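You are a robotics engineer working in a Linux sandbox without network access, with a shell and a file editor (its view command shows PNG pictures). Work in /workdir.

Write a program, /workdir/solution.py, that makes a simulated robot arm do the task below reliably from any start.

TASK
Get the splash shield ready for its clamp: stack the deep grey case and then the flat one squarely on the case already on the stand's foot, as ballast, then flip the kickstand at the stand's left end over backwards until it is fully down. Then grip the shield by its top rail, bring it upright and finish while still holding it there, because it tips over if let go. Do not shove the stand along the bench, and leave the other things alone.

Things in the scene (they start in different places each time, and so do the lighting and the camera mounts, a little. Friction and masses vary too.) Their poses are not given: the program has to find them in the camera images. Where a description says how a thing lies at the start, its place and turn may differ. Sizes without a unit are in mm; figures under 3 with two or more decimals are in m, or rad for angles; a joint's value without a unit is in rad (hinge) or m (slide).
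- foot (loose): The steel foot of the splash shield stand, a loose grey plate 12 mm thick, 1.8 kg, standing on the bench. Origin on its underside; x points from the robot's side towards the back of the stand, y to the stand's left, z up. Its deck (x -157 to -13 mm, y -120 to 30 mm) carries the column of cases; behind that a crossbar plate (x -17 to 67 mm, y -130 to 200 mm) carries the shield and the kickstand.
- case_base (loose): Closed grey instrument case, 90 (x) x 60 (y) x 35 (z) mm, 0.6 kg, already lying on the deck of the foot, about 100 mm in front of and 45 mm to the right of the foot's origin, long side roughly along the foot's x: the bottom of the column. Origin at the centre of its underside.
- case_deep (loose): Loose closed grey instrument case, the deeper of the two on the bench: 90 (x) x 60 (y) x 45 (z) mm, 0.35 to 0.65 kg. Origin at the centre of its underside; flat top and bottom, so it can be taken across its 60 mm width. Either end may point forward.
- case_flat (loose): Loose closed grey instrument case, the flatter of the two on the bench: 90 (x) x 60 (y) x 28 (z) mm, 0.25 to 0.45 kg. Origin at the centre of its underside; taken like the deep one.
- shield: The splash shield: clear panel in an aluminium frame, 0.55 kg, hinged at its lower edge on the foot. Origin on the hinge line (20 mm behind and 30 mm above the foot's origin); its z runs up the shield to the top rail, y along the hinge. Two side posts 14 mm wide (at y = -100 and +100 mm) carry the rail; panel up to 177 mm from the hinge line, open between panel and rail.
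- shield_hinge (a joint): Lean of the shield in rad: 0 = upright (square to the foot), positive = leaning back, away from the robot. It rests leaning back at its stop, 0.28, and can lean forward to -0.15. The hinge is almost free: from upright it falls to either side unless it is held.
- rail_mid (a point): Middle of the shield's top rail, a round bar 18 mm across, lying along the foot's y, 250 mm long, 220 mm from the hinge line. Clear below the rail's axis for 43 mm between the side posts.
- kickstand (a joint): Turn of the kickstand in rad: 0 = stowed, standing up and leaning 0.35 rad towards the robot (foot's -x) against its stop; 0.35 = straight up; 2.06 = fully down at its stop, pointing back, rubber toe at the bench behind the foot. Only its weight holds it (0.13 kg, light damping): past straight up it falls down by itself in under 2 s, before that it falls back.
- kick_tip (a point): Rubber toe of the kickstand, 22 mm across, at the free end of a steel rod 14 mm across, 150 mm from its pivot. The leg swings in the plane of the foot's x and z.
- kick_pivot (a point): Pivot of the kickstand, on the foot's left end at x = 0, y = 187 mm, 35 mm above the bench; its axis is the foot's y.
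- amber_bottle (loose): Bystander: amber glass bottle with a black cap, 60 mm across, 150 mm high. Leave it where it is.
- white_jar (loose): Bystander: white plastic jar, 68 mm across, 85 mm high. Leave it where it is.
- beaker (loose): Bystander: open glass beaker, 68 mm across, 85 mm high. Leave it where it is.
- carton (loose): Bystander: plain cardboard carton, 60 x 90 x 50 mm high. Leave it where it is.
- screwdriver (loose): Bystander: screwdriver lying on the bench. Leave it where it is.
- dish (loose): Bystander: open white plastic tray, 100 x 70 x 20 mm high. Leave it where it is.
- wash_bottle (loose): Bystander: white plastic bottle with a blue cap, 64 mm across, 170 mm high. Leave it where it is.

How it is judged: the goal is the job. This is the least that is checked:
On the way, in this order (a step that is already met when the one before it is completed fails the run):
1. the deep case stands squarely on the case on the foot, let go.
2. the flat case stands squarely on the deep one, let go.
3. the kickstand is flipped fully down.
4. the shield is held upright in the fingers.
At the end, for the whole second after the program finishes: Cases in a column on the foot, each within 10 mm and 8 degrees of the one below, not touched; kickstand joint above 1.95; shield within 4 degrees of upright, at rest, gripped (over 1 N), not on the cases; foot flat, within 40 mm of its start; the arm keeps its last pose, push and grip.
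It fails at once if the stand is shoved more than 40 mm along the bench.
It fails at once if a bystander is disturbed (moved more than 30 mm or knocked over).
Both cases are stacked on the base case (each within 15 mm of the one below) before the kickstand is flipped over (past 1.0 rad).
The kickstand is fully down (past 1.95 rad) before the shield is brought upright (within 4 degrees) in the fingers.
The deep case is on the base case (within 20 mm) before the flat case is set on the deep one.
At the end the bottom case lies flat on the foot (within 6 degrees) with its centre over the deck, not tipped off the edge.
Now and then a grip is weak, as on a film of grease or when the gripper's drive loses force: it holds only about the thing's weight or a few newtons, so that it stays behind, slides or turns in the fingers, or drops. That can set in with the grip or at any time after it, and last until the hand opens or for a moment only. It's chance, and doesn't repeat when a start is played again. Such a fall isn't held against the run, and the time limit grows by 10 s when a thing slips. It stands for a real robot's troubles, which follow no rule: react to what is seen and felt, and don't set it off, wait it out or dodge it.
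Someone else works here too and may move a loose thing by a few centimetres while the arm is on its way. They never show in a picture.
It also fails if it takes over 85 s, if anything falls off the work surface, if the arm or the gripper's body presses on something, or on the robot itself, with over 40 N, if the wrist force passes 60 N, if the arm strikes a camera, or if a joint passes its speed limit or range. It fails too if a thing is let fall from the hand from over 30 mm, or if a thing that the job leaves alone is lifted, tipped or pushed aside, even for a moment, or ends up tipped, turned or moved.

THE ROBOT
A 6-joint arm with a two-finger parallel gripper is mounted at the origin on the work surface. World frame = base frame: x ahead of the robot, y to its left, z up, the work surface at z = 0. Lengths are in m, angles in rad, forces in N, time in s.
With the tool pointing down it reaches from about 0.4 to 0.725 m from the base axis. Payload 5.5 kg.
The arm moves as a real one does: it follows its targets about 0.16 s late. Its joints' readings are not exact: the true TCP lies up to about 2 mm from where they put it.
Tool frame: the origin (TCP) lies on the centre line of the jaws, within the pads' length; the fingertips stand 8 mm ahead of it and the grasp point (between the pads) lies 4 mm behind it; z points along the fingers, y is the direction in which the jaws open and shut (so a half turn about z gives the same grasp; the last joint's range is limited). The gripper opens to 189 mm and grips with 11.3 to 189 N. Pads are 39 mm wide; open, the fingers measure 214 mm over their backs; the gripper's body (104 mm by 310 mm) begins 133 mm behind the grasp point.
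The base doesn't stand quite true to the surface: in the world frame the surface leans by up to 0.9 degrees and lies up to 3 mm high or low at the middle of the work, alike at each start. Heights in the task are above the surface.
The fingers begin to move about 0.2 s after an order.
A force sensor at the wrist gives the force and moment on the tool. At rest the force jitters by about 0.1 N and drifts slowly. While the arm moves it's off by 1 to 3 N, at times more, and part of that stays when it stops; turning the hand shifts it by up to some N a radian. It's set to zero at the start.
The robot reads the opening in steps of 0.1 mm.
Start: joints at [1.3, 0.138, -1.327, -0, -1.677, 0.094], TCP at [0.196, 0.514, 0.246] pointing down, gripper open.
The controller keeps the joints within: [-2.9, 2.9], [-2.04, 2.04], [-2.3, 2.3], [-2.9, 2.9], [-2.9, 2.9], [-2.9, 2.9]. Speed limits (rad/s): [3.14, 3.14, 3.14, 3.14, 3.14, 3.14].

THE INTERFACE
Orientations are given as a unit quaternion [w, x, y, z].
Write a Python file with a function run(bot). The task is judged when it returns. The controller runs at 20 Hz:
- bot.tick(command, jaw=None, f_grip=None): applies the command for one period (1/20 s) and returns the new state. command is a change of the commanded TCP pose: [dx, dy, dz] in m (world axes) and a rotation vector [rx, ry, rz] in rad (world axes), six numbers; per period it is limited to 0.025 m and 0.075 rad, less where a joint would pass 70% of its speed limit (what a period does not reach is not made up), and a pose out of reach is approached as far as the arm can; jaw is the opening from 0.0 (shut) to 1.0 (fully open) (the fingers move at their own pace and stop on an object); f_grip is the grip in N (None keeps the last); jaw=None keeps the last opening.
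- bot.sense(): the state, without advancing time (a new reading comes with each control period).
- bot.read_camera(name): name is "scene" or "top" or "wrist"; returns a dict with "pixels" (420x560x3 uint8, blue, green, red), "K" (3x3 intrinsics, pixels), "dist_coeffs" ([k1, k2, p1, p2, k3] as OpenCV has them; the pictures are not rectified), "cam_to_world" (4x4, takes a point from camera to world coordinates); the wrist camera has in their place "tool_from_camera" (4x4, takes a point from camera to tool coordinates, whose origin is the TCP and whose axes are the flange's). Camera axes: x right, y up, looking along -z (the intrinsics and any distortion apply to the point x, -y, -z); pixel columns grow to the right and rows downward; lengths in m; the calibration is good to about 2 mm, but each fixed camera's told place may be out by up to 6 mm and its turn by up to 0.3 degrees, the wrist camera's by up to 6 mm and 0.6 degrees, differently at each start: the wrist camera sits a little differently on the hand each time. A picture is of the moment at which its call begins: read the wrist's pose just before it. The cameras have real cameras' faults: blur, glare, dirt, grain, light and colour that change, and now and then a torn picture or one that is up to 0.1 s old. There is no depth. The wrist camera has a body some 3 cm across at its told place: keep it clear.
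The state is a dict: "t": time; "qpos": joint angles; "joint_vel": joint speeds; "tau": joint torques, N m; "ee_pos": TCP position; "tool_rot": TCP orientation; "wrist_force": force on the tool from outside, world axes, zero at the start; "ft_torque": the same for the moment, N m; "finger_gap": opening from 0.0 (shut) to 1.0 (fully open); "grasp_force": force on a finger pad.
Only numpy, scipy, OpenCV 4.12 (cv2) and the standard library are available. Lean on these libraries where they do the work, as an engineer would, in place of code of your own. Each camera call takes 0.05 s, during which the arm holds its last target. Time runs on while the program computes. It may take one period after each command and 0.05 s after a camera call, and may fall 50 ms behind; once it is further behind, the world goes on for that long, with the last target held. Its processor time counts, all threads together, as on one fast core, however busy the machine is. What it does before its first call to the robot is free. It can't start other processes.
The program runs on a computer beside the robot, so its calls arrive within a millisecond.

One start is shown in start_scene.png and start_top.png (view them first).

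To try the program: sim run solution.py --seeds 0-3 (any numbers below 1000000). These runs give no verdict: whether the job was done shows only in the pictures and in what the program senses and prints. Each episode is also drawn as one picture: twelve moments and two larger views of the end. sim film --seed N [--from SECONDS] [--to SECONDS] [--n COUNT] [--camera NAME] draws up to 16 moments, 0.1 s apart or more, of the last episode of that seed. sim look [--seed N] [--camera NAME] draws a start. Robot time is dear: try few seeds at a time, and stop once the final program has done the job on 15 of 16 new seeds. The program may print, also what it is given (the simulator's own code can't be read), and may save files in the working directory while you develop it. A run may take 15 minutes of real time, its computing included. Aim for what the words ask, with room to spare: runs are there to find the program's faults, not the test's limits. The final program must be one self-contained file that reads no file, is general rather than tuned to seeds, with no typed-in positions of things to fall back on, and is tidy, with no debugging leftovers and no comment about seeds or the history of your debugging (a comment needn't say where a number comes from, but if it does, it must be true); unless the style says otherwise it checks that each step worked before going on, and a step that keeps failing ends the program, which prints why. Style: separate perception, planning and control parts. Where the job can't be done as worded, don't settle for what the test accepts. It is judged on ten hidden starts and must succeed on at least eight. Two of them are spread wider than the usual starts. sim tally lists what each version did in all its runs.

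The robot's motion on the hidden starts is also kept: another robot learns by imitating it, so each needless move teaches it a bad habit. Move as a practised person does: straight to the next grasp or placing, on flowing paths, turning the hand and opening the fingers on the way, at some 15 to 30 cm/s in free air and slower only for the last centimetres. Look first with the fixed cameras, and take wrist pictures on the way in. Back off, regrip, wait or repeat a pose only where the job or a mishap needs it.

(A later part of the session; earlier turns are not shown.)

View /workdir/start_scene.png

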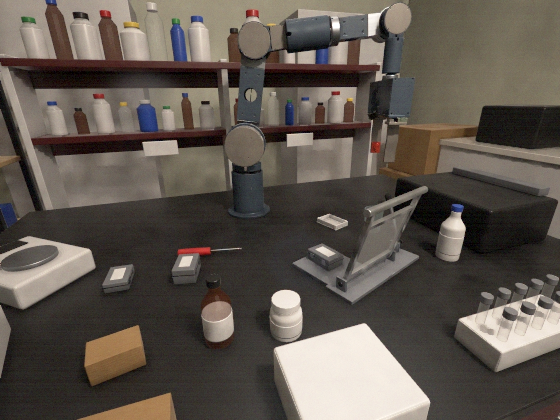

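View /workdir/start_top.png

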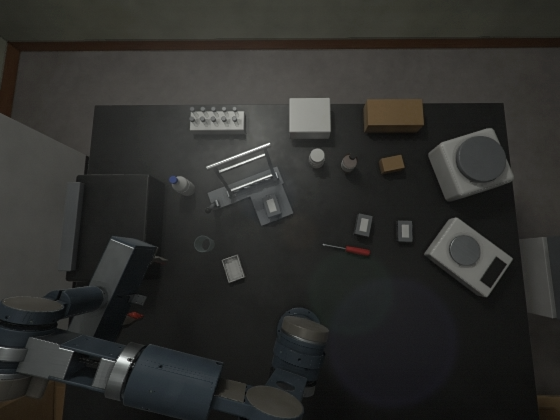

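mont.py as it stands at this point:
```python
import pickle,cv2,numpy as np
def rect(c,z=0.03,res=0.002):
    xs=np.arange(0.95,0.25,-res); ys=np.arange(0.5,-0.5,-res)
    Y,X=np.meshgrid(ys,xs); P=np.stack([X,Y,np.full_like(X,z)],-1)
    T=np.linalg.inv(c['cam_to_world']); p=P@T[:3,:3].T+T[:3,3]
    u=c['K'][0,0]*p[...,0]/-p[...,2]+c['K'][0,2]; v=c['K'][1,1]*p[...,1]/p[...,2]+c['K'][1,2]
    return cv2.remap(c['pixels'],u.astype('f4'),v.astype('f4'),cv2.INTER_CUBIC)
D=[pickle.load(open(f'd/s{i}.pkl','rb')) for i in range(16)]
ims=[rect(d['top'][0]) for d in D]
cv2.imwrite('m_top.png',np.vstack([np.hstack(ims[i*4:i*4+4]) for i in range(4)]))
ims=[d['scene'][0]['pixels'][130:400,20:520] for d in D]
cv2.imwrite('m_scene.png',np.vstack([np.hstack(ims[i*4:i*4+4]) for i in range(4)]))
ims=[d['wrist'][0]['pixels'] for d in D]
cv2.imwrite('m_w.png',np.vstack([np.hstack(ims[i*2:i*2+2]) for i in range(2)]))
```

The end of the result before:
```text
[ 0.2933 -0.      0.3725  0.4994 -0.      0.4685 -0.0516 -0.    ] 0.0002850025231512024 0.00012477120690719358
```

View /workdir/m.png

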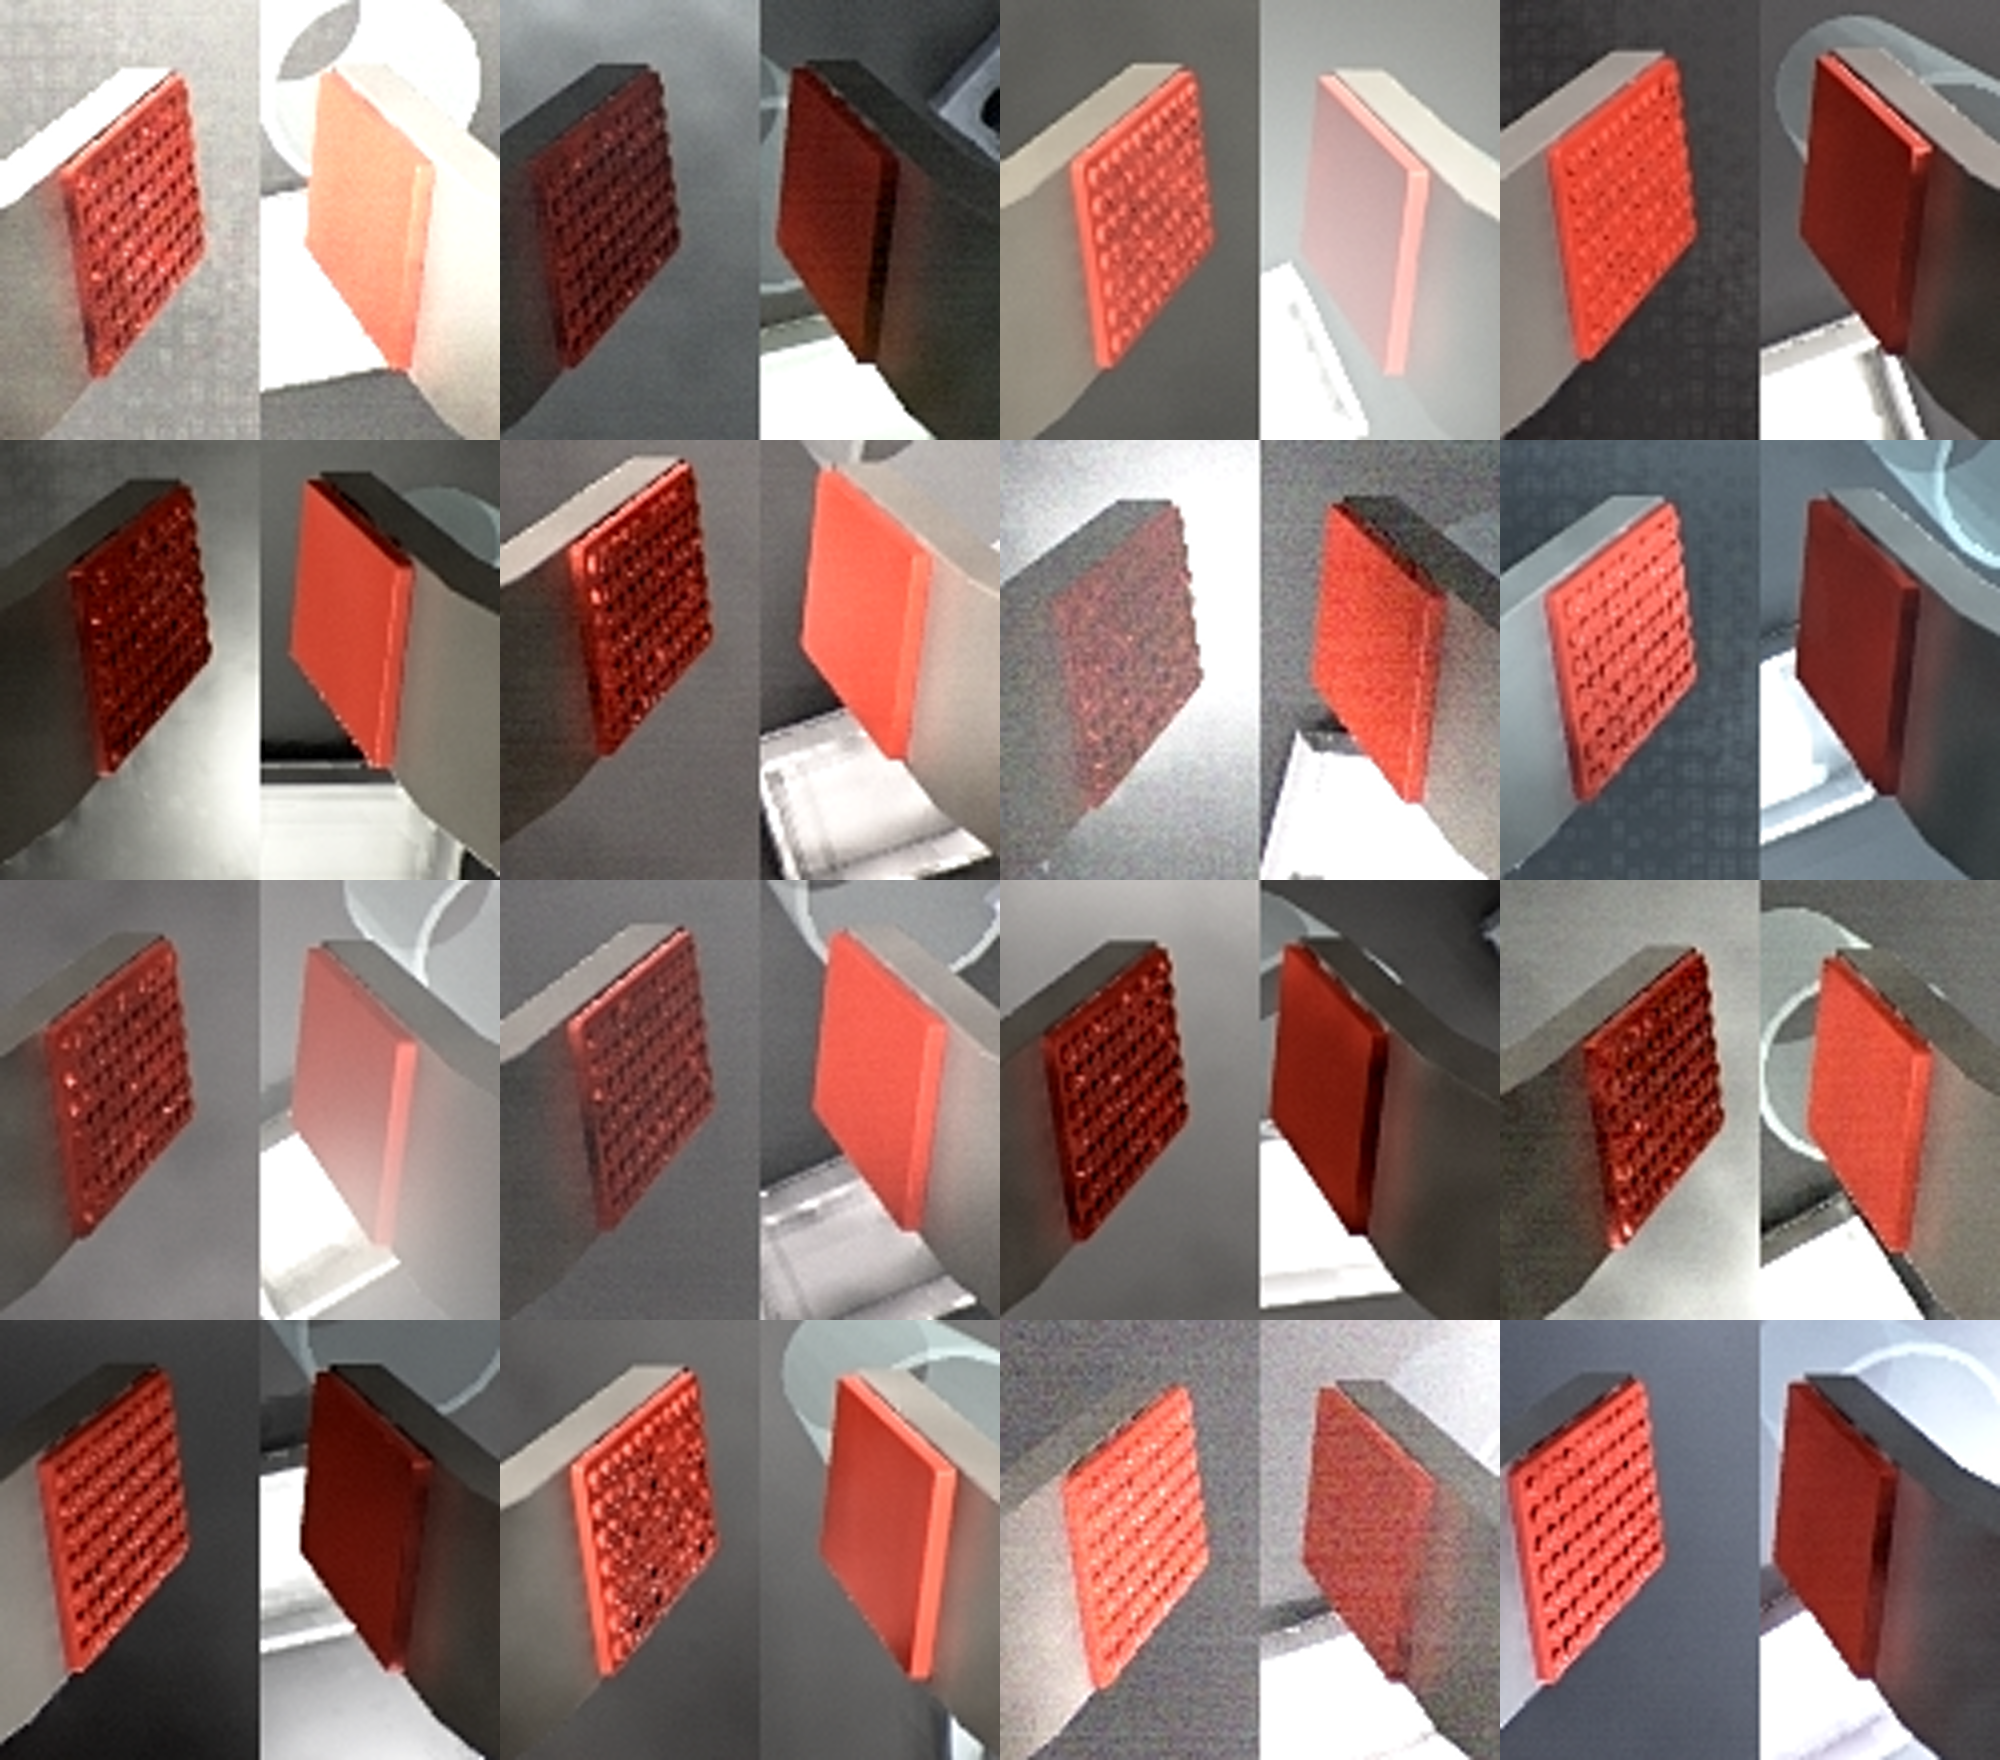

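```bash
cd /workdir; cat > part1.py <<'E'
"""Stack two cases on the splash shield's foot, flip its kickstand and hold the shield upright.

Parts: known geometry, perception, planning, control, and the job itself.
Lengths are in m, angles in rad, forces in N. A "place" is (x, y, z, yaw) in the world;
a hand pose is (x, y, z, yaw, lean), pointing down and leaning about the tool's x axis.
"""
from collections import namedtuple
from functools import lru_cache

import cv2
import numpy as np
from scipy.spatial.transform import Rotation

cv2.setNumThreads(1)

# ======================================================================================
# Known geometry
# ======================================================================================

CASE_LENGTH, CASE_WIDTH = 0.090, 0.060
LABEL_LENGTH, LABEL_WIDTH = 0.050, 0.030
BASE_HEIGHT, DEEP_HEIGHT, FLAT_HEIGHT = 0.035, 0.045, 0.028

# In the foot's frame.
PLATE_HEIGHT = 0.012
PLATE_OUTLINE = np.array([(-157, -120), (-17, -120), (-17, -130), (67, -130), (67, 200),
                          (-17, 200), (-17, 30), (-157, 30)]) / 1000
BASE_ON_FOOT = np.array([-0.100, -0.045, PLATE_HEIGHT])
HINGE = np.array([0.020, 0.0, 0.030])
RAIL_ARM, RAIL_RADIUS, RAIL_HALF_LENGTH, POST_Y = 0.220, 0.009, 0.125, 0.100
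SHIELD_REST = 0.28
KICK_PIVOT = np.array([0.0, 0.187, 0.035])
KICK_LENGTH, KICK_ROD_RADIUS, KICK_TOE_RADIUS = 0.150, 0.007, 0.011
KICK_STOWED, KICK_UPRIGHT, KICK_DOWN = 0.0, 0.35, 2.06

# In the tool's frame.
JAW_STROKE, FINGER_THICKNESS, FINGERTIP = 0.189, 0.0125, 0.008
PAD_HALF_WIDTH, PAD_LENGTH, PAD_THICKNESS = 0.0195, 0.038, 0.002
BODY_HALF_X, BODY_HALF_Y, BODY_START = 0.052, 0.155, -0.137

# The arm, from a fit of its joint readings to its TCP readings.
SHOULDER_HEIGHT, ARM_SPAN, WRIST_TO_TCP = 0.293, 0.872, 0.4685


def bench_height(x, y):
    """Height of the work surface, which is the same at each start; fitted to four touches."""
    return 0.001 + 0.0065 * (x - 0.47) - 0.0013 * y


def wrap(angle, period=2 * np.pi):
    return (angle + period / 2) % period - period / 2


def frames(places):
    """4x4 transforms of one or many places."""
    places = np.asarray(places, float)
    out = np.zeros(places.shape[:-1] + (4, 4))
    out[..., 0, 0] = out[..., 1, 1] = np.cos(places[..., 3])
    out[..., 1, 0] = np.sin(places[..., 3])
    out[..., 0, 1] = -out[..., 1, 0]
    out[..., 2, 2] = out[..., 3, 3] = 1
    out[..., :3, 3] = places[..., :3]
    return out


def transform(frame, points):
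    return np.asarray(points) @ frame[:3, :3].T + frame[:3, 3]


def tool_frame(state):
    frame = np.eye(4)
    frame[:3, :3] = Rotation.from_quat(state["tool_rot"], scalar_first=True).as_matrix()
    frame[:3, 3] = state["ee_pos"]
    return frame


def on_shield(lean, y=0.0, height=RAIL_ARM):
    """A point of the shield in the foot's frame; by default the middle of the rail."""
    return HINGE + [height * np.sin(lean), y, height * np.cos(lean)]


def on_kickstand(turn, length=KICK_LENGTH):
    """A point of the kickstand in the foot's frame; by default its toe."""
    return KICK_PIVOT + length * np.array([np.sin(turn - KICK_UPRIGHT), 0, np.cos(turn - KICK_UPRIGHT)])


def rectangle(length, width, z):
    return np.array([(-1, -1, 0), (1, -1, 0), (1, 1, 0), (-1, 1, 0)]) * [length / 2, width / 2, 0] + [0, 0, z]


def box_corners(low, high):
    return np.array(np.meshgrid(*zip(low, high))).reshape(3, -1).T


def hand_boxes(opening):
    """The gripper's body and fingers as (low, high) corners in the tool frame."""
    boxes = [((-BODY_HALF_X, -BODY_HALF_Y, -0.28), (BODY_HALF_X, BODY_HALF_Y, BODY_START))]
    for back, top, bottom in ((FINGER_THICKNESS, -0.030, FINGERTIP), (0.025, BODY_START, -0.030)):
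        inner, outer = opening / 2, opening / 2 + back
        boxes.append(((-PAD_HALF_WIDTH, inner, top), (PAD_HALF_WIDTH, outer, bottom)))
        boxes.append(((-PAD_HALF_WIDTH, -outer, top), (PAD_HALF_WIDTH, -inner, bottom)))
    return boxes


# ======================================================================================
# Perception: edge models of the things, matched to the pictures
# ======================================================================================

Match = namedtuple("Match", "place score")


def line(start, end, piece, weight=1.0, signed=False):
    """Model rows (start, end, weight, signed) for an edge cut into short pieces.

    A signed edge is brighter on its left, seen from the camera; others may be either way."""
    count = max(1, round(np.linalg.norm(np.subtract(end, start)) / piece))
    points = np.linspace(start, end, count + 1)
    return np.c_[points[:-1], points[1:], np.full(count, weight), np.full(count, signed)]


def polygon(corners, piece, weight=1.0, signed=False):
    return np.vstack([line(a, b, piece, weight, signed) for a, b in zip(corners, np.roll(corners, -1, 0))])


def rod(start, end, radius, eye, piece, weight=1.0):
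    """The two outlines of a round bar as seen from the eye."""
    side = np.cross(np.subtract(end, start), eye - start)
    side *= radius / np.linalg.norm(side)
    return np.vstack([line(start + s * side, end + s * side, piece, weight) for s in (-1, 1)])


def case_model(height):
    """A case's label and the rim of its lid."""
    edges = np.vstack([polygon(rectangle(LABEL_LENGTH, LABEL_WIDTH, height), 0.018, 1.5, signed=True),
                       polygon(rectangle(CASE_LENGTH - 0.001, CASE_WIDTH - 0.001, height - 0.001), 0.028)])
    return lambda eye: edges


def stand_model(eye):
    """The foot's outline and the rail of the shield at rest."""
    plate = np.c_[PLATE_OUTLINE, np.full(len(PLATE_OUTLINE), PLATE_HEIGHT)]
    ends = [on_shield(SHIELD_REST, s * RAIL_HALF_LENGTH) for s in (-1, 1)]
    return np.vstack([polygon(plate, 0.04), rod(*ends, RAIL_RADIUS, eye, 0.05)])


def rail_model(lean):
    ends = [on_shield(lean, s * RAIL_HALF_LENGTH) for s in (-1, 1)]
    return lambda eye: rod(*ends, RAIL_RADIUS, eye, 0.03)


def kickstand_model(turn):
    return lambda eye: rod(on_kickstand(turn, 0.03), on_kickstand(turn, 0.13), KICK_ROD_RADIUS, eye, 0.025)


def pads_model(opening):
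    """Outlines of the two red pads in the tool frame, as the wrist camera sees them."""
    w, tip, root = PAD_HALF_WIDTH, FINGERTIP, FINGERTIP - PAD_LENGTH
    edges = []
    for side in (-1, 1):
        face, back = side * opening / 2, side * (opening / 2 + PAD_THICKNESS)
        outline = np.array([(w, face, tip), (w, back, tip), (w, back, root),
                            (-w, back, root), (-w, face, root), (-w, face, tip)])[::side]
        edges.append(np.vstack([line(a, b, 0.013, signed=True) for a, b in zip(outline, np.roll(outline, -1, 0))
                                if np.linalg.norm(a - b) > 2 * PAD_THICKNESS]))
    return lambda eye: np.vstack(edges)


@lru_cache(maxsize=None)
def undistortion(intrinsics, coefficients, size):
    intrinsics = np.reshape(intrinsics, (3, 3))
    return cv2.initUndistortRectifyMap(intrinsics, np.array(coefficients), None, intrinsics, size, cv2.CV_32FC1)


def grid(centre, spans, steps):
    """All places within the spans (x, y, z, yaw) of the centre."""
    axes = [np.arange(-n, n + 1) * step for step, n in zip(steps, np.round(np.divide(spans, steps)))]
    return centre + np.array(np.meshgrid(*axes)).reshape(4, -1).T


class View:
    """One picture with its camera pose, against which edge models are scored."""

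    def __init__(self, shot, camera_frame, redness=False):
        pixels = shot["pixels"]
        if redness:
            blue, green, red = cv2.split(pixels.astype(np.float32))
            image = 200 * (red - (green + blue) / 2) / (red + 40)
        else:
            image = cv2.cvtColor(pixels, cv2.COLOR_BGR2GRAY).astype(np.float32)
        maps = undistortion(tuple(np.ravel(shot["K"])), tuple(shot["dist_coeffs"]), image.shape[::-1])
        self.image = cv2.remap(image, *maps, cv2.INTER_LINEAR, borderMode=cv2.BORDER_REPLICATE)
        self.projection = shot["K"] @ np.diag([1.0, -1.0, -1.0]) @ np.linalg.inv(camera_frame)[:3]
        self.eye, self.focal = camera_frame[:3, 3], shot["K"][0, 0]
        self.clear = np.ones(image.shape, np.uint8)
        self.fields = {}

    def pixels_of(self, points):
        projected = transform(self.projection, points)
        return projected[:, :2] / np.maximum(projected[:, 2:], 0.01)

    def hide(self, corners):
        """Leave out the part of the picture that a convex body covers."""
        hull = cv2.convexHull(self.pixels_of(corners).round().astype(np.int32))
        cv2.fillConvexPoly(self.clear, hull, 0)
        cv2.polylines(self.clear, [hull], True, 0, 5)
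        self.fields = {}

    def field(self, blur):
        """Image gradient divided by its local strength, so that lighting matters little."""
        if blur not in self.fields:
            smooth = cv2.GaussianBlur(self.image, (0, 0), blur)
            gx, gy = cv2.Sobel(smooth, cv2.CV_32F, 1, 0), cv2.Sobel(smooth, cv2.CV_32F, 0, 1)
            power = gx * gx + gy * gy
            noise = 6 * np.median(power[::8, ::8]) + 30 / blur ** 2
            window = 2 * round(2.5 * blur) + 1
            gain = self.clear / np.sqrt(cv2.blur(cv2.blur(power, (window, window)), (window, window)) + noise)
            self.fields[blur] = cv2.merge([gx * gain, gy * gain])
        return self.fields[blur]

    def edges_of(self, model, frame):
        """The model's edges that can be seen when it stands at the frame, and their share."""
        edges = model(transform(np.linalg.inv(frame), self.eye))
        u, v = self.pixels_of(transform(frame, (edges[:, :3] + edges[:, 3:6]) / 2)).round().astype(int).T
        seen = (u >= 0) & (v >= 0) & (u < self.clear.shape[1]) & (v < self.clear.shape[0])
        seen[seen] = self.clear[v[seen], u[seen]] > 0
        return edges, edges[seen, 6].sum() / edges[:, 6].sum()

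    def share_seen(self, model, place):
        return self.edges_of(model, frames(place))[1]

    def scores(self, edges, candidates, blur):
        """Mean gradient across the edges for each candidate frame."""
        ends = np.c_[np.vstack([edges[:, :3], edges[:, 3:6]]), np.ones(2 * len(edges))].astype(np.float32)
        projected = np.einsum("nij,mj->inm", (self.projection @ candidates).astype(np.float32), ends, optimize=True)
        (u0, u1), (v0, v1) = (np.hsplit(projected[i] / projected[2], 2) for i in (0, 1))
        du, dv = u1 - u0, v1 - v0
        gradient = sum(cv2.remap(self.field(blur), u0 + t * du, v0 + t * dv, cv2.INTER_LINEAR)
                       for t in (0.2, 0.5, 0.8))
        across = (gradient[..., 0] * dv - gradient[..., 1] * du) / (3 * np.sqrt(du * du + dv * dv) + 1e-6)
        return np.where(edges[:, 7] > 0, across, np.abs(across)) @ edges[:, 6] / edges[:, 6].sum()

    def find(self, model, guess, reach, turn, rise=0.0, parent=np.eye(4)):
        """Best match within reach, turn and rise of the guess (a place in the parent frame)."""
        frame = parent @ frames(guess)
        edges, _ = self.edges_of(model, frame)
        pixel = np.linalg.norm(transform(frame, edges[:, :3].mean(0)) - self.eye) / self.focal
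        radius = np.linalg.norm(edges[:, :2], axis=1).mean()
        blur = 1.0 if pixel > 0.002 else 2.0
        steps = 1.6 * blur * pixel * np.array([1, 1, 2, 1.3 / radius])
        places = grid(guess, [reach, reach, rise, turn], steps)
        free = np.array([1, 1, rise > 0, turn > 0])
        scores = np.concatenate([self.scores(edges, parent @ frames(part), blur)
                                 for part in np.array_split(places, len(places) // 4000 + 1)])
        for shrink, width in ((3, 3 - (rise > 0)), (3, 2 - (rise > 0))):
            steps = steps / shrink
            places = grid(places[scores.argmax()], width * steps * free, steps)
            scores = self.scores(edges, parent @ frames(places), 0.9)
        return Match(places[scores.argmax()], scores.max())

    def label_spots(self, height, count, x_range=(0.25, 0.80), y_range=(-0.62, 0.50), cell=0.004):
        """Places of the bright spots most like a case's label, at the given height."""
        to_image = self.projection @ [[cell, 0, x_range[0]], [0, cell, y_range[0]], [0, 0, height], [0, 0, 1]]
        size = (int(np.ptp(x_range) / cell), int(np.ptp(y_range) / cell))
        plan = cv2.warpPerspective(self.image, to_image, size, flags=cv2.INTER_LINEAR | cv2.WARP_INVERSE_MAP)
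        best = np.max([cv2.matchTemplate(plan, template, cv2.TM_CCOEFF_NORMED, mask=mask)
                       for template, mask in label_templates(cell)], axis=0)
        rows, columns = np.nonzero(best == cv2.dilate(best, np.ones((9, 9))))
        order = np.argsort(-best[rows, columns])[:count]
        margin = (plan.shape[0] - best.shape[0]) / 2
        return np.c_[x_range[0] + (columns[order] + margin) * cell, y_range[0] + (rows[order] + margin) * cell]


@lru_cache(maxsize=None)
def label_templates(cell):
    axis = np.arange(-9, 10) * cell
    x, y = np.meshgrid(axis, axis)
    templates = []
    for yaw in np.arange(6) * np.pi / 6:
        along, across = x * np.cos(yaw) + y * np.sin(yaw), y * np.cos(yaw) - x * np.sin(yaw)
        label = (np.abs(along) < LABEL_LENGTH / 2) & (np.abs(across) < LABEL_WIDTH / 2)
        templates.append((cv2.GaussianBlur(label.astype(np.float32), (0, 0), 0.8), None))
    return templates
E
cat > viz.py <<'E'
import cv2,numpy as np
def draw(S,view,model,frame,size=250,pad=1.5,img=None):
    e,_=view.edges_of(model,frame)
    a=view.pixels_of(S.transform(frame,e[:,:3]));b=view.pixels_of(S.transform(frame,e[:,3:6]))
    c=(a.min(0)+a.max(0))/2; r=np.ptp(a,axis=0).max()/2*pad; k=size/2/r
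    M=np.array([[k,0,size/2-k*c[0]],[0,k,size/2-k*c[1]]])
    im=cv2.warpAffine(view.image*(0.6+0.4*view.clear).astype('f4'),M,(size,size),flags=cv2.INTER_CUBIC)
    im=cv2.cvtColor(cv2.normalize(im,None,0,255,cv2.NORM_MINMAX).astype('u1'),cv2.COLOR_GRAY2BGR)
    for p,q in zip(a,b):
        p,q=p*.8+q*.2,p*.2+q*.8
        cv2.line(im,tuple(((M@[*p,1])*16).astype(int)),tuple(((M@[*q,1])*16).astype(int)),(0,0,255),1,cv2.LINE_AA,4)
    return im
def txt(im,*ls):
    for i,l in enumerate(ls):
        cv2.putText(im,l,(3,14+15*i),0,0.45,(0,0,0),3);cv2.putText(im,l,(3,14+15*i),0,0.45,(0,255,255),1)
    return im
def sheet(ims,n,fn='m.png'):
    ims=list(ims)
    while len(ims)%n: ims.append(ims[0]*0)
    cv2.imwrite(fn,np.vstack([np.hstack(ims[i:i+n]) for i in range(0,len(ims),n)]))
E
cat > t1.py <<'E'
import pickle,time,numpy as np,part1 as S
from viz import *
np.set_printoptions(precision=1,suppress=True,linewidth=180)
D=[pickle.load(open(f'd/s{i}.pkl','rb')) for i in range(16)]
V=[S.View(d['wrist'][0],d['wrist'][0]['tool_from_camera'],True) for d in D]
def go():
    M=[v.find(S.pads_model(.189),np.zeros(4),.009,.02,.008) for v in V]
    return M,np.mean([m.score for m in M]),np.mean([m.place for m in M],0)*1000,np.std([m.place for m in M],0)*1000
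for L in (.034,.036,.038,.040):
  for w in (.0185,.0195):
    for th in (.002,.003):
        S.PAD_LENGTH,S.PAD_HALF_WIDTH,S.PAD_THICKNESS=L,w,th
        print(L,w,th,*go()[1:])
ims=[]
for i,d in enumerate(D):
    t=time.time();v=S.View(d['top'][0],d['top'][0]['cam_to_world'])
    sp=v.label_spots(.04,8);t1=time.time()
    ms=[v.find(S.case_model(.04),np.r_[p,0,0],.006,np.pi/2) for p in sp]
    print(i,round(t1-t,3),round(time.time()-t1,3),[round(float(m.score),2) for m in ms])
    ims+=[txt(draw(S,v,S.case_model(.04),S.frames(m.place),160),f'{i} {m.score:.2f}') for m in sorted(ms,key=lambda m:-m.score)[:5]]
sheet(ims,10)
E
python3 t1.py
```

View /workdir/m.png

```text
0.034 0.0185 0.002 0.23357280311161754 [ 2.8 -1.3  5.1 -2.8] [ 6.8  8.4  6.7 22.3]
0.034 0.0185 0.003 0.23364023342004747 [ 1.5 -1.7  4.3 -6.2] [ 7.4  8.5  8.  28.3]
0.034 0.0195 0.002 0.24138240547033668 [ 4.4 -1.8  6.  -2.4] [ 6.2  8.6  6.4 25.7]
0.034 0.0195 0.003 0.2334093288789923 [ 2.1 -1.7  5.2 -7.3] [ 7.3  8.1  8.1 24.4]
0.036 0.0185 0.002 0.23116987826467533 [ 1.9 -1.8  3.6 -4.1] [ 7.5  8.5  7.5 25.9]
0.036 0.0185 0.003 0.227162085997301 [ 0.4 -2.7  1.5  1.9] [ 7.4  8.   9.3 22.9]
0.036 0.0195 0.002 0.2330608025143695 [  2.4  -1.8   5.  -10.1] [ 7.7  8.   7.7 29. ]
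0.036 0.0195 0.003 0.22504239285257793 [-1.2 -2.9  1.2 -0.9] [ 7.1  7.5  9.5 26.7]
0.038 0.0185 0.002 0.22322228897662338 [ 1.5 -4.8  0.7  5.4] [ 6.9  7.2 10.2 19.4]
0.038 0.0185 0.003 0.21448410364009157 [ 1.1 -3.5 -1.  10. ] [ 6.8  7.8  9.1 28.2]
0.038 0.0195 0.002 0.22334639319198324 [-0.  -2.8  2.6 -8.3] [ 7.7  7.4  9.1 23.1]
0.038 0.0195 0.003 0.22025848397384773 [-1.8 -2.8  2.2  0.2] [ 6.6  7.2  9.7 30. ]
0.04 0.0185 0.002 0.21105245666060618 [ 0.4 -3.  -0.5  1.1] [ 7.2  7.7  9.5 22.7]
0.04 0.0185 0.003 0.21799485102584623 [ 1.4 -3.3 -1.1 11.5] [ 6.4  7.5  9.4 27.5]
0.04 0.0195 0.002 0.2110022915004294 [ 0.2 -3.2  2.7  0.4] [ 7.3  7.3  8.9 29.1]
0.04 0.0195 0.003 0.2196527369909233 [-0.2 -0.5 -2.9  4.4] [ 6.2  8.9  9.3 26.1]
0 0.015 0.033 [0.93, 1.28, 1.25, 0.61, 0.7, 0.56, 0.63, 0.56]
1 0.009 0.03 [1.04, 1.27, 1.26, 0.64, 0.59, 0.58, 0.62, 0.56]
2 0.008 0.03 [1.03, 1.25, 1.22, 0.48, 0.7, 0.53, 0.62, 0.76]
3 0.006 0.022 [1.01, 1.21, 1.17, 0.69, 0.59, 0.71, 0.74, 0.74]
4 0.009 0.031 [0.93, 1.2, 0.67, 1.17, 0.62, 0.24, 0.68, 0.56]
5 0.008 0.024 [1.25, 1.08, 1.27, 0.53, 0.75, 0.66, 0.71, 0.46]
6 0.006 0.023 [0.97, 1.25, 1.2, 0.62, 0.57, 0.61, 0.54, 0.57]
7 0.01 0.027 [1.09, 1.22, 1.23, 0.71, 0.76, 0.68, 0.71, 0.23]
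8 0.008 0.023 [1.17, 1.26, 1.26, 0.65, 0.66, 0.23, 0.68, 0.46]
9 0.006 0.019 [0.93, 0.63, 0.54, 0.61, 0.64, 0.56, 0.63, 0.59]
10 0.006 0.022 [1.02, 1.24, 1.23, 0.62, 0.61, 0.6, 0.49, 0.31]
11 0.006 0.021 [0.91, 1.15, 0.67, 0.63, 0.66, 0.41, 1.01, 0.4]
12 0.006 0.024 [0.99, 1.12, 0.67, 0.53, 0.72, 1.0, 0.65, 0.65]
13 0.008 0.02 [1.24, 1.04, 1.26, 0.75, 0.64, 0.45, 0.39, 0.63]
14 0.007 0.024 [1.03, 1.25, 1.19, 0.63, 0.56, 0.66, 0.71, 0.36]
15 0.009 0.024 [0.98, 0.39, 0.83, 0.63, 0.84, 0.28, 0.75, 0.92]
```

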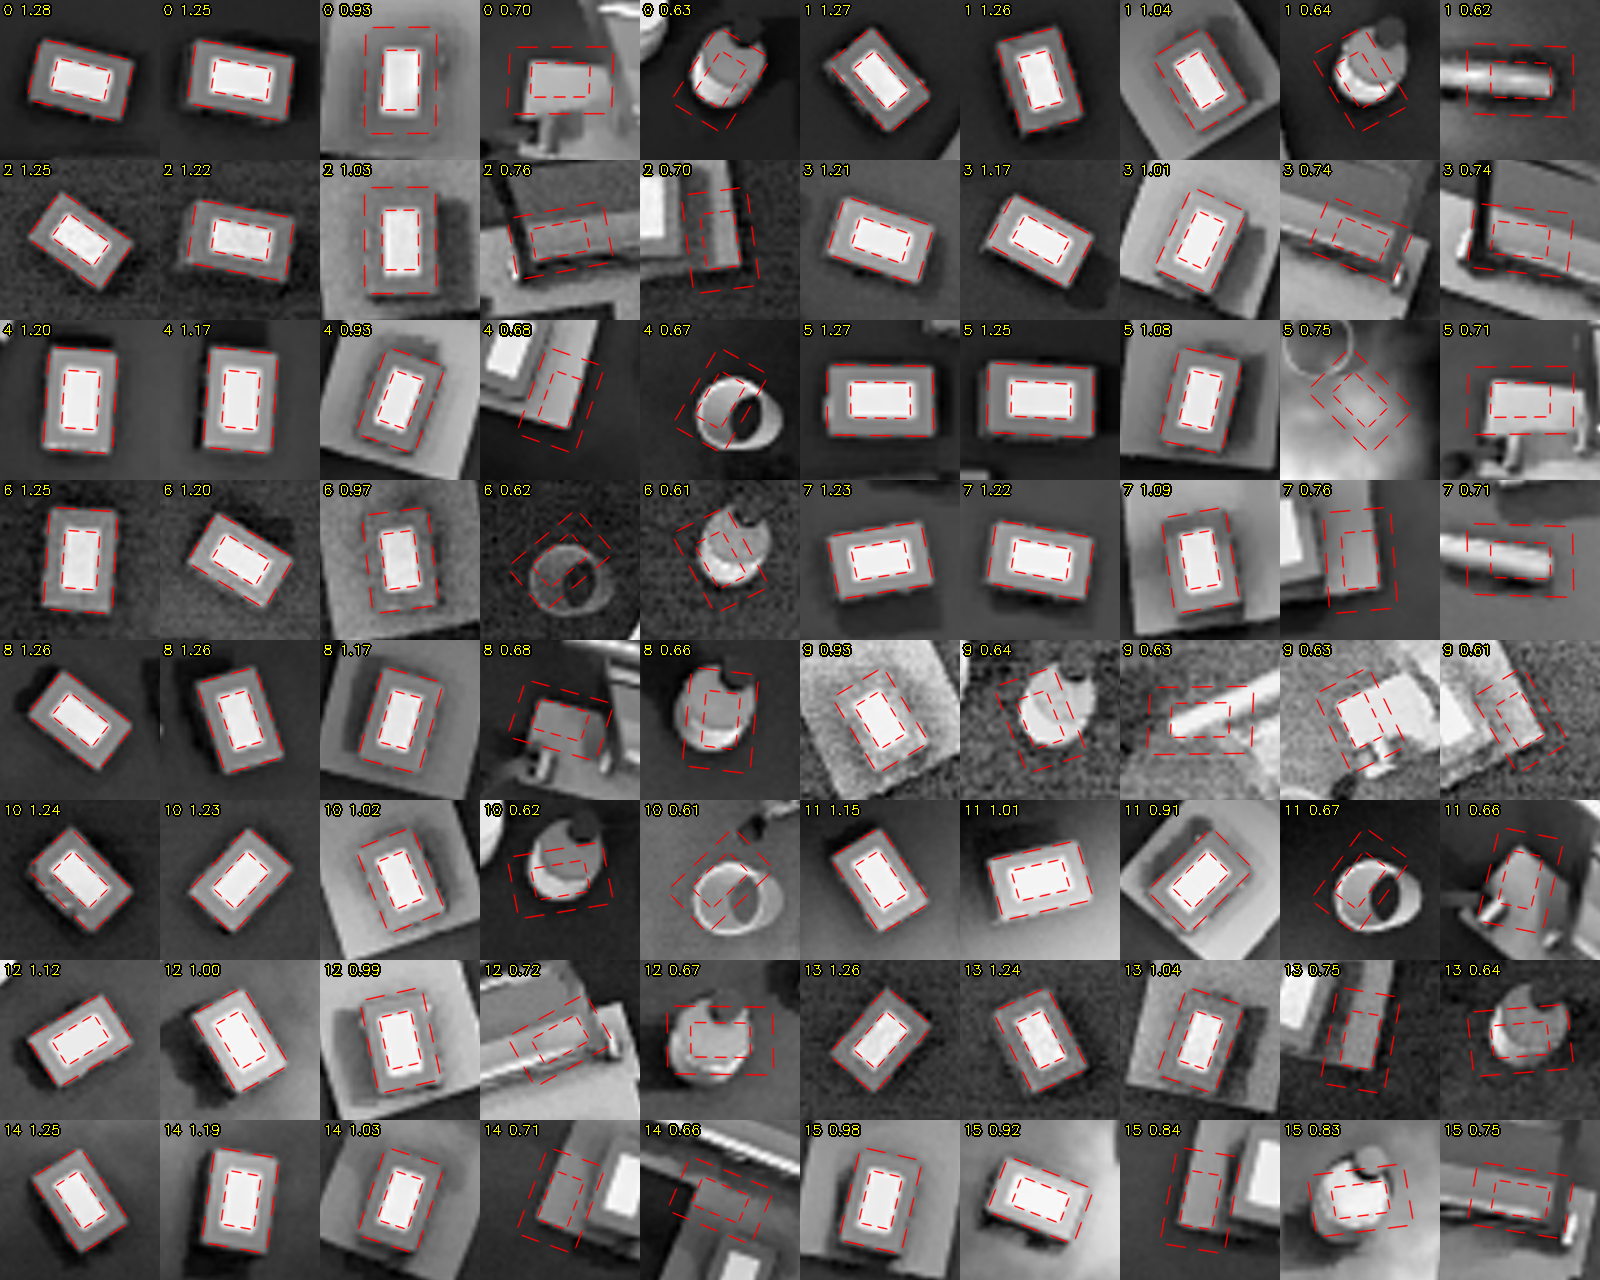

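```bash
cd /workdir; python3 - <<'E'
s=open('part1.py').read()
s=s[:s.index("    def label_spots")]
s=s.replace("(-w, face, tip)])[::side]","(-w, face, tip)])[::-side]")
s+='''    def find_all(self, model, centre, spans, count, apart=0.03):
        """The best few matches of a half-turn symmetric model within the spans (x, y) of the centre."""
        edges, _ = self.edges_of(model, frames(centre))
        pixel = np.linalg.norm(centre[:3] - self.eye) / self.focal
        blur, step = (1.0, 0.006) if pixel > 0.002 else (3.0, 0.005)
        places = grid(centre, [*spans, 0, np.pi / 2], [step, step, 1, np.pi / 14])
        scores = self.scores_at(edges, places, blur)
        matches = []
        for _ in range(count):
            best = places[scores.argmax()]
            matches.append(self.find(model, best, step, 0.2))
            scores[np.hypot(*(places[:, :2] - best[:2]).T) < apart] = -np.inf
        return sorted(matches, key=lambda match: -match.score)
'''
s=s.replace('''        scores = np.concatenate([self.scores(edges, parent @ frames(part), blur)
                                 for part in np.array_split(places, len(places) // 4000 + 1)])
''','''        scores = self.scores_at(edges, places, blur, parent)
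''').replace("self.scores(edges, parent @ frames(places), 0.9)","self.scores_at(edges, places, 0.9, parent)")
s=s.replace('''    def find(self,''','''    def scores_at(self, edges, places, blur, parent=np.eye(4)):
        return np.concatenate([self.scores(edges, parent @ frames(part), blur)
                               for part in np.array_split(places, len(places) // 1000 + 1)])

    def find(self,''')
open('part1.py','w').write(s)
E
cat > t1.py <<'E'
import pickle,time,numpy as np,part1 as S
from viz import *
np.set_printoptions(precision=1,suppress=True,linewidth=180)
D=[pickle.load(open(f'd/s{i}.pkl','rb')) for i in range(16)]
V=[S.View(d['wrist'][0],d['wrist'][0]['tool_from_camera'],True) for d in D]
def go():
    M=[v.find(S.pads_model(.189),np.zeros(4),.009,.02,.008) for v in V]
    return M,np.mean([m.score for m in M]),np.mean([m.place for m in M],0)*1000,np.std([m.place for m in M],0)*1000
for L in (.028,.030,.032,.034,.036,.038):
  for w in (.0185,.0195):
    for th in (.002,.003):
        S.PAD_LENGTH,S.PAD_HALF_WIDTH,S.PAD_THICKNESS=L,w,th
        print(L,w,th,*go()[1:])
ims=[];good=[]
for i,d in enumerate(D):
    t=time.process_time();v=S.View(d['top'][0],d['top'][0]['cam_to_world'])
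    ms=v.find_all(S.case_model(.04),np.array([.53,-.1,0,0]),(.25,.52),6)
    print(i,round(time.process_time()-t,3),[round(float(m.score),2) for m in ms]);good+=[(v,m) for m in ms[:3]]
    ims+=[txt(draw(S,v,S.case_model(.04),S.frames(m.place),160),f'{i} {m.score:.2f}') for m in ms[:5]]
sheet(ims,10)
for L in (.048,.05,.052,.054,.056):
  for w in (.028,.030,.032,.034):
    S.LABEL_LENGTH,S.LABEL_WIDTH=L,w
    print(L,w,np.mean([v.find(S.case_model(.04),m.place,.003,.05).score for v,m in good]))
E
OMP_NUM_THREADS=1 python3 t1.py
```

View /workdir/m.png

```text
0.028 0.0185 0.002 0.9265030470185593 [-0.2 -0.  -3.2  1.3] [ 2.4  3.   3.1 13. ]
0.028 0.0185 0.003 0.926322723767953 [-0.6 -0.3 -3.4  0.4] [ 2.4  3.   3.3 15.8]
0.028 0.0195 0.002 0.8806845094833988 [-0.4 -0.6 -3.1 -5. ] [2.3 2.7 3.1 9.2]
0.028 0.0195 0.003 0.8489225285775319 [-0.9 -0.3 -3.4 -0.7] [ 2.5  3.   3.3 16.8]
0.03 0.0185 0.002 0.9202313545851212 [-0.2 -0.3 -3.5 -0.2] [ 2.3  3.   3.6 15.5]
0.03 0.0185 0.003 0.939693019605329 [-0.6 -0.1 -5.3  0.6] [ 2.3  3.5  3.  21.4]
0.03 0.0195 0.002 0.8784392711918372 [-0.4  0.2 -3.8  3. ] [ 2.4  3.2  3.3 16.7]
0.03 0.0195 0.003 0.8569392933452036 [-0.9 -0.1 -5.2 -0.6] [ 2.3  3.2  3.5 19.3]
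0.032 0.0185 0.002 0.9268738169252174 [-0.1  0.2 -5.1  4.3] [ 2.3  3.6  3.5 19.4]
0.032 0.0185 0.003 0.9435548582565388 [-0.6 -0.2 -5.4 -0. ] [ 2.4  3.2  3.2 17.9]
0.032 0.0195 0.002 0.8883779032956227 [-0.4 -0.3 -4.9 -3. ] [ 2.3  3.4  3.4 20.9]
0.032 0.0195 0.003 0.8585924077055097 [-0.8 -0.3 -4.8 -3. ] [ 2.3  3.   3.7 17.1]
0.034 0.0185 0.002 0.9881574464113024 [-0.2  0.1 -5.8  2.6] [ 2.4  3.1  3.3 19. ]
0.034 0.0185 0.003 1.0319098991288531 [-0.7 -0.1 -6.8  0.4] [ 2.4  2.8  3.1 18.3]
0.034 0.0195 0.002 0.9407763380901695 [-0.4  0.  -4.1  1.1] [ 2.3  2.9  3.3 14. ]
0.034 0.0195 0.003 0.9237804347018633 [-1.   0.  -6.2  0.9] [ 2.4  3.3  2.5 19.6]
0.036 0.0185 0.002 1.0214415572274145 [-0.2  0.  -6.2  1.7] [ 2.4  3.   3.5 18.2]
0.036 0.0185 0.003 1.0664327872849146 [-0.6 -1.1 -7.2 -9.2] [ 2.4  3.   2.8 15.8]
0.036 0.0195 0.002 0.9699577689571773 [-0.4 -0.1 -6.   0.4] [ 2.4  3.1  3.2 16.6]
0.036 0.0195 0.003 0.956540908760265 [-0.9 -1.  -7.3 -9.2] [ 2.4  2.9  2.7 15.2]
0.038 0.0185 0.002 1.057829019589311 [-0.1 -0.8 -6.7 -6.2] [ 2.4  2.9  2.9 13.5]
0.038 0.0185 0.003 1.1020911910260716 [-0.7 -0.5 -6.  -3.6] [ 2.4  2.7  3.6 11.9]
0.038 0.0195 0.002 0.9979213037495356 [-0.3 -0.8 -6.8 -6.6] [ 2.4  2.9  2.4 15.7]
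0.038 0.0195 0.003 0.9925962724567702 [-1.  -0.7 -5.9 -5.3] [ 2.4  2.9  3.5 11.3]
0 0.445 [1.28, 1.25, 0.93, 0.82, 0.8, 0.74]
1 0.42 [1.27, 1.26, 1.04, 0.87, 0.72, 0.71]
2 0.413 [1.25, 1.22, 1.02, 0.76, 0.76, 0.71]
3 0.424 [1.21, 1.17, 1.01, 0.74, 0.73, 0.71]
4 0.341 [1.2, 1.17, 0.93, 0.74, 0.7, 0.69]
5 0.257 [1.26, 1.25, 1.08, 0.76, 0.74, 0.72]
6 0.35 [1.25, 1.2, 0.97, 0.66, 0.62, 0.61]
7 0.325 [1.23, 1.22, 1.09, 0.9, 0.76, 0.74]
8 0.35 [1.26, 1.26, 1.17, 0.78, 0.73, 0.7]
9 0.321 [0.93, 0.77, 0.75, 0.64, 0.64, 0.63]
10 0.294 [1.23, 1.23, 1.02, 0.72, 0.71, 0.68]
11 0.339 [1.16, 1.01, 0.91, 0.84, 0.7, 0.67]
12 0.32 [1.12, 1.0, 0.99, 0.73, 0.72, 0.66]
13 0.289 [1.26, 1.24, 1.04, 0.75, 0.72, 0.65]
14 0.392 [1.25, 1.19, 1.03, 0.72, 0.72, 0.7]
15 0.264 [0.97, 0.92, 0.84, 0.83, 0.78, 0.74]
0.048 0.028 1.0748542974027806
0.048 0.03 1.0853919127509775
0.048 0.032 1.0838824284435638
0.048 0.034 1.0701972640889774
0.05 0.028 1.101031866732131
0.05 0.03 1.1110070156638783
0.05 0.032 1.1087483296132026
0.05 0.034 1.0944035253172235
0.052 0.028 1.1199622512523397
0.052 0.03 1.129802768305332
0.052 0.032 1.1266891399821422
0.052 0.034 1.1119611792267339
0.054 0.028 1.1304486317596942
0.054 0.03 1.1398849750557565
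0.054 0.032 1.136359728484531
0.054 0.034 1.1213859123236034
0.056 0.028 1.1313429091612974
0.056 0.03 1.1404027593954622
0.056 0.032 1.1369603395077865
0.056 0.034 1.1223546016802235
```

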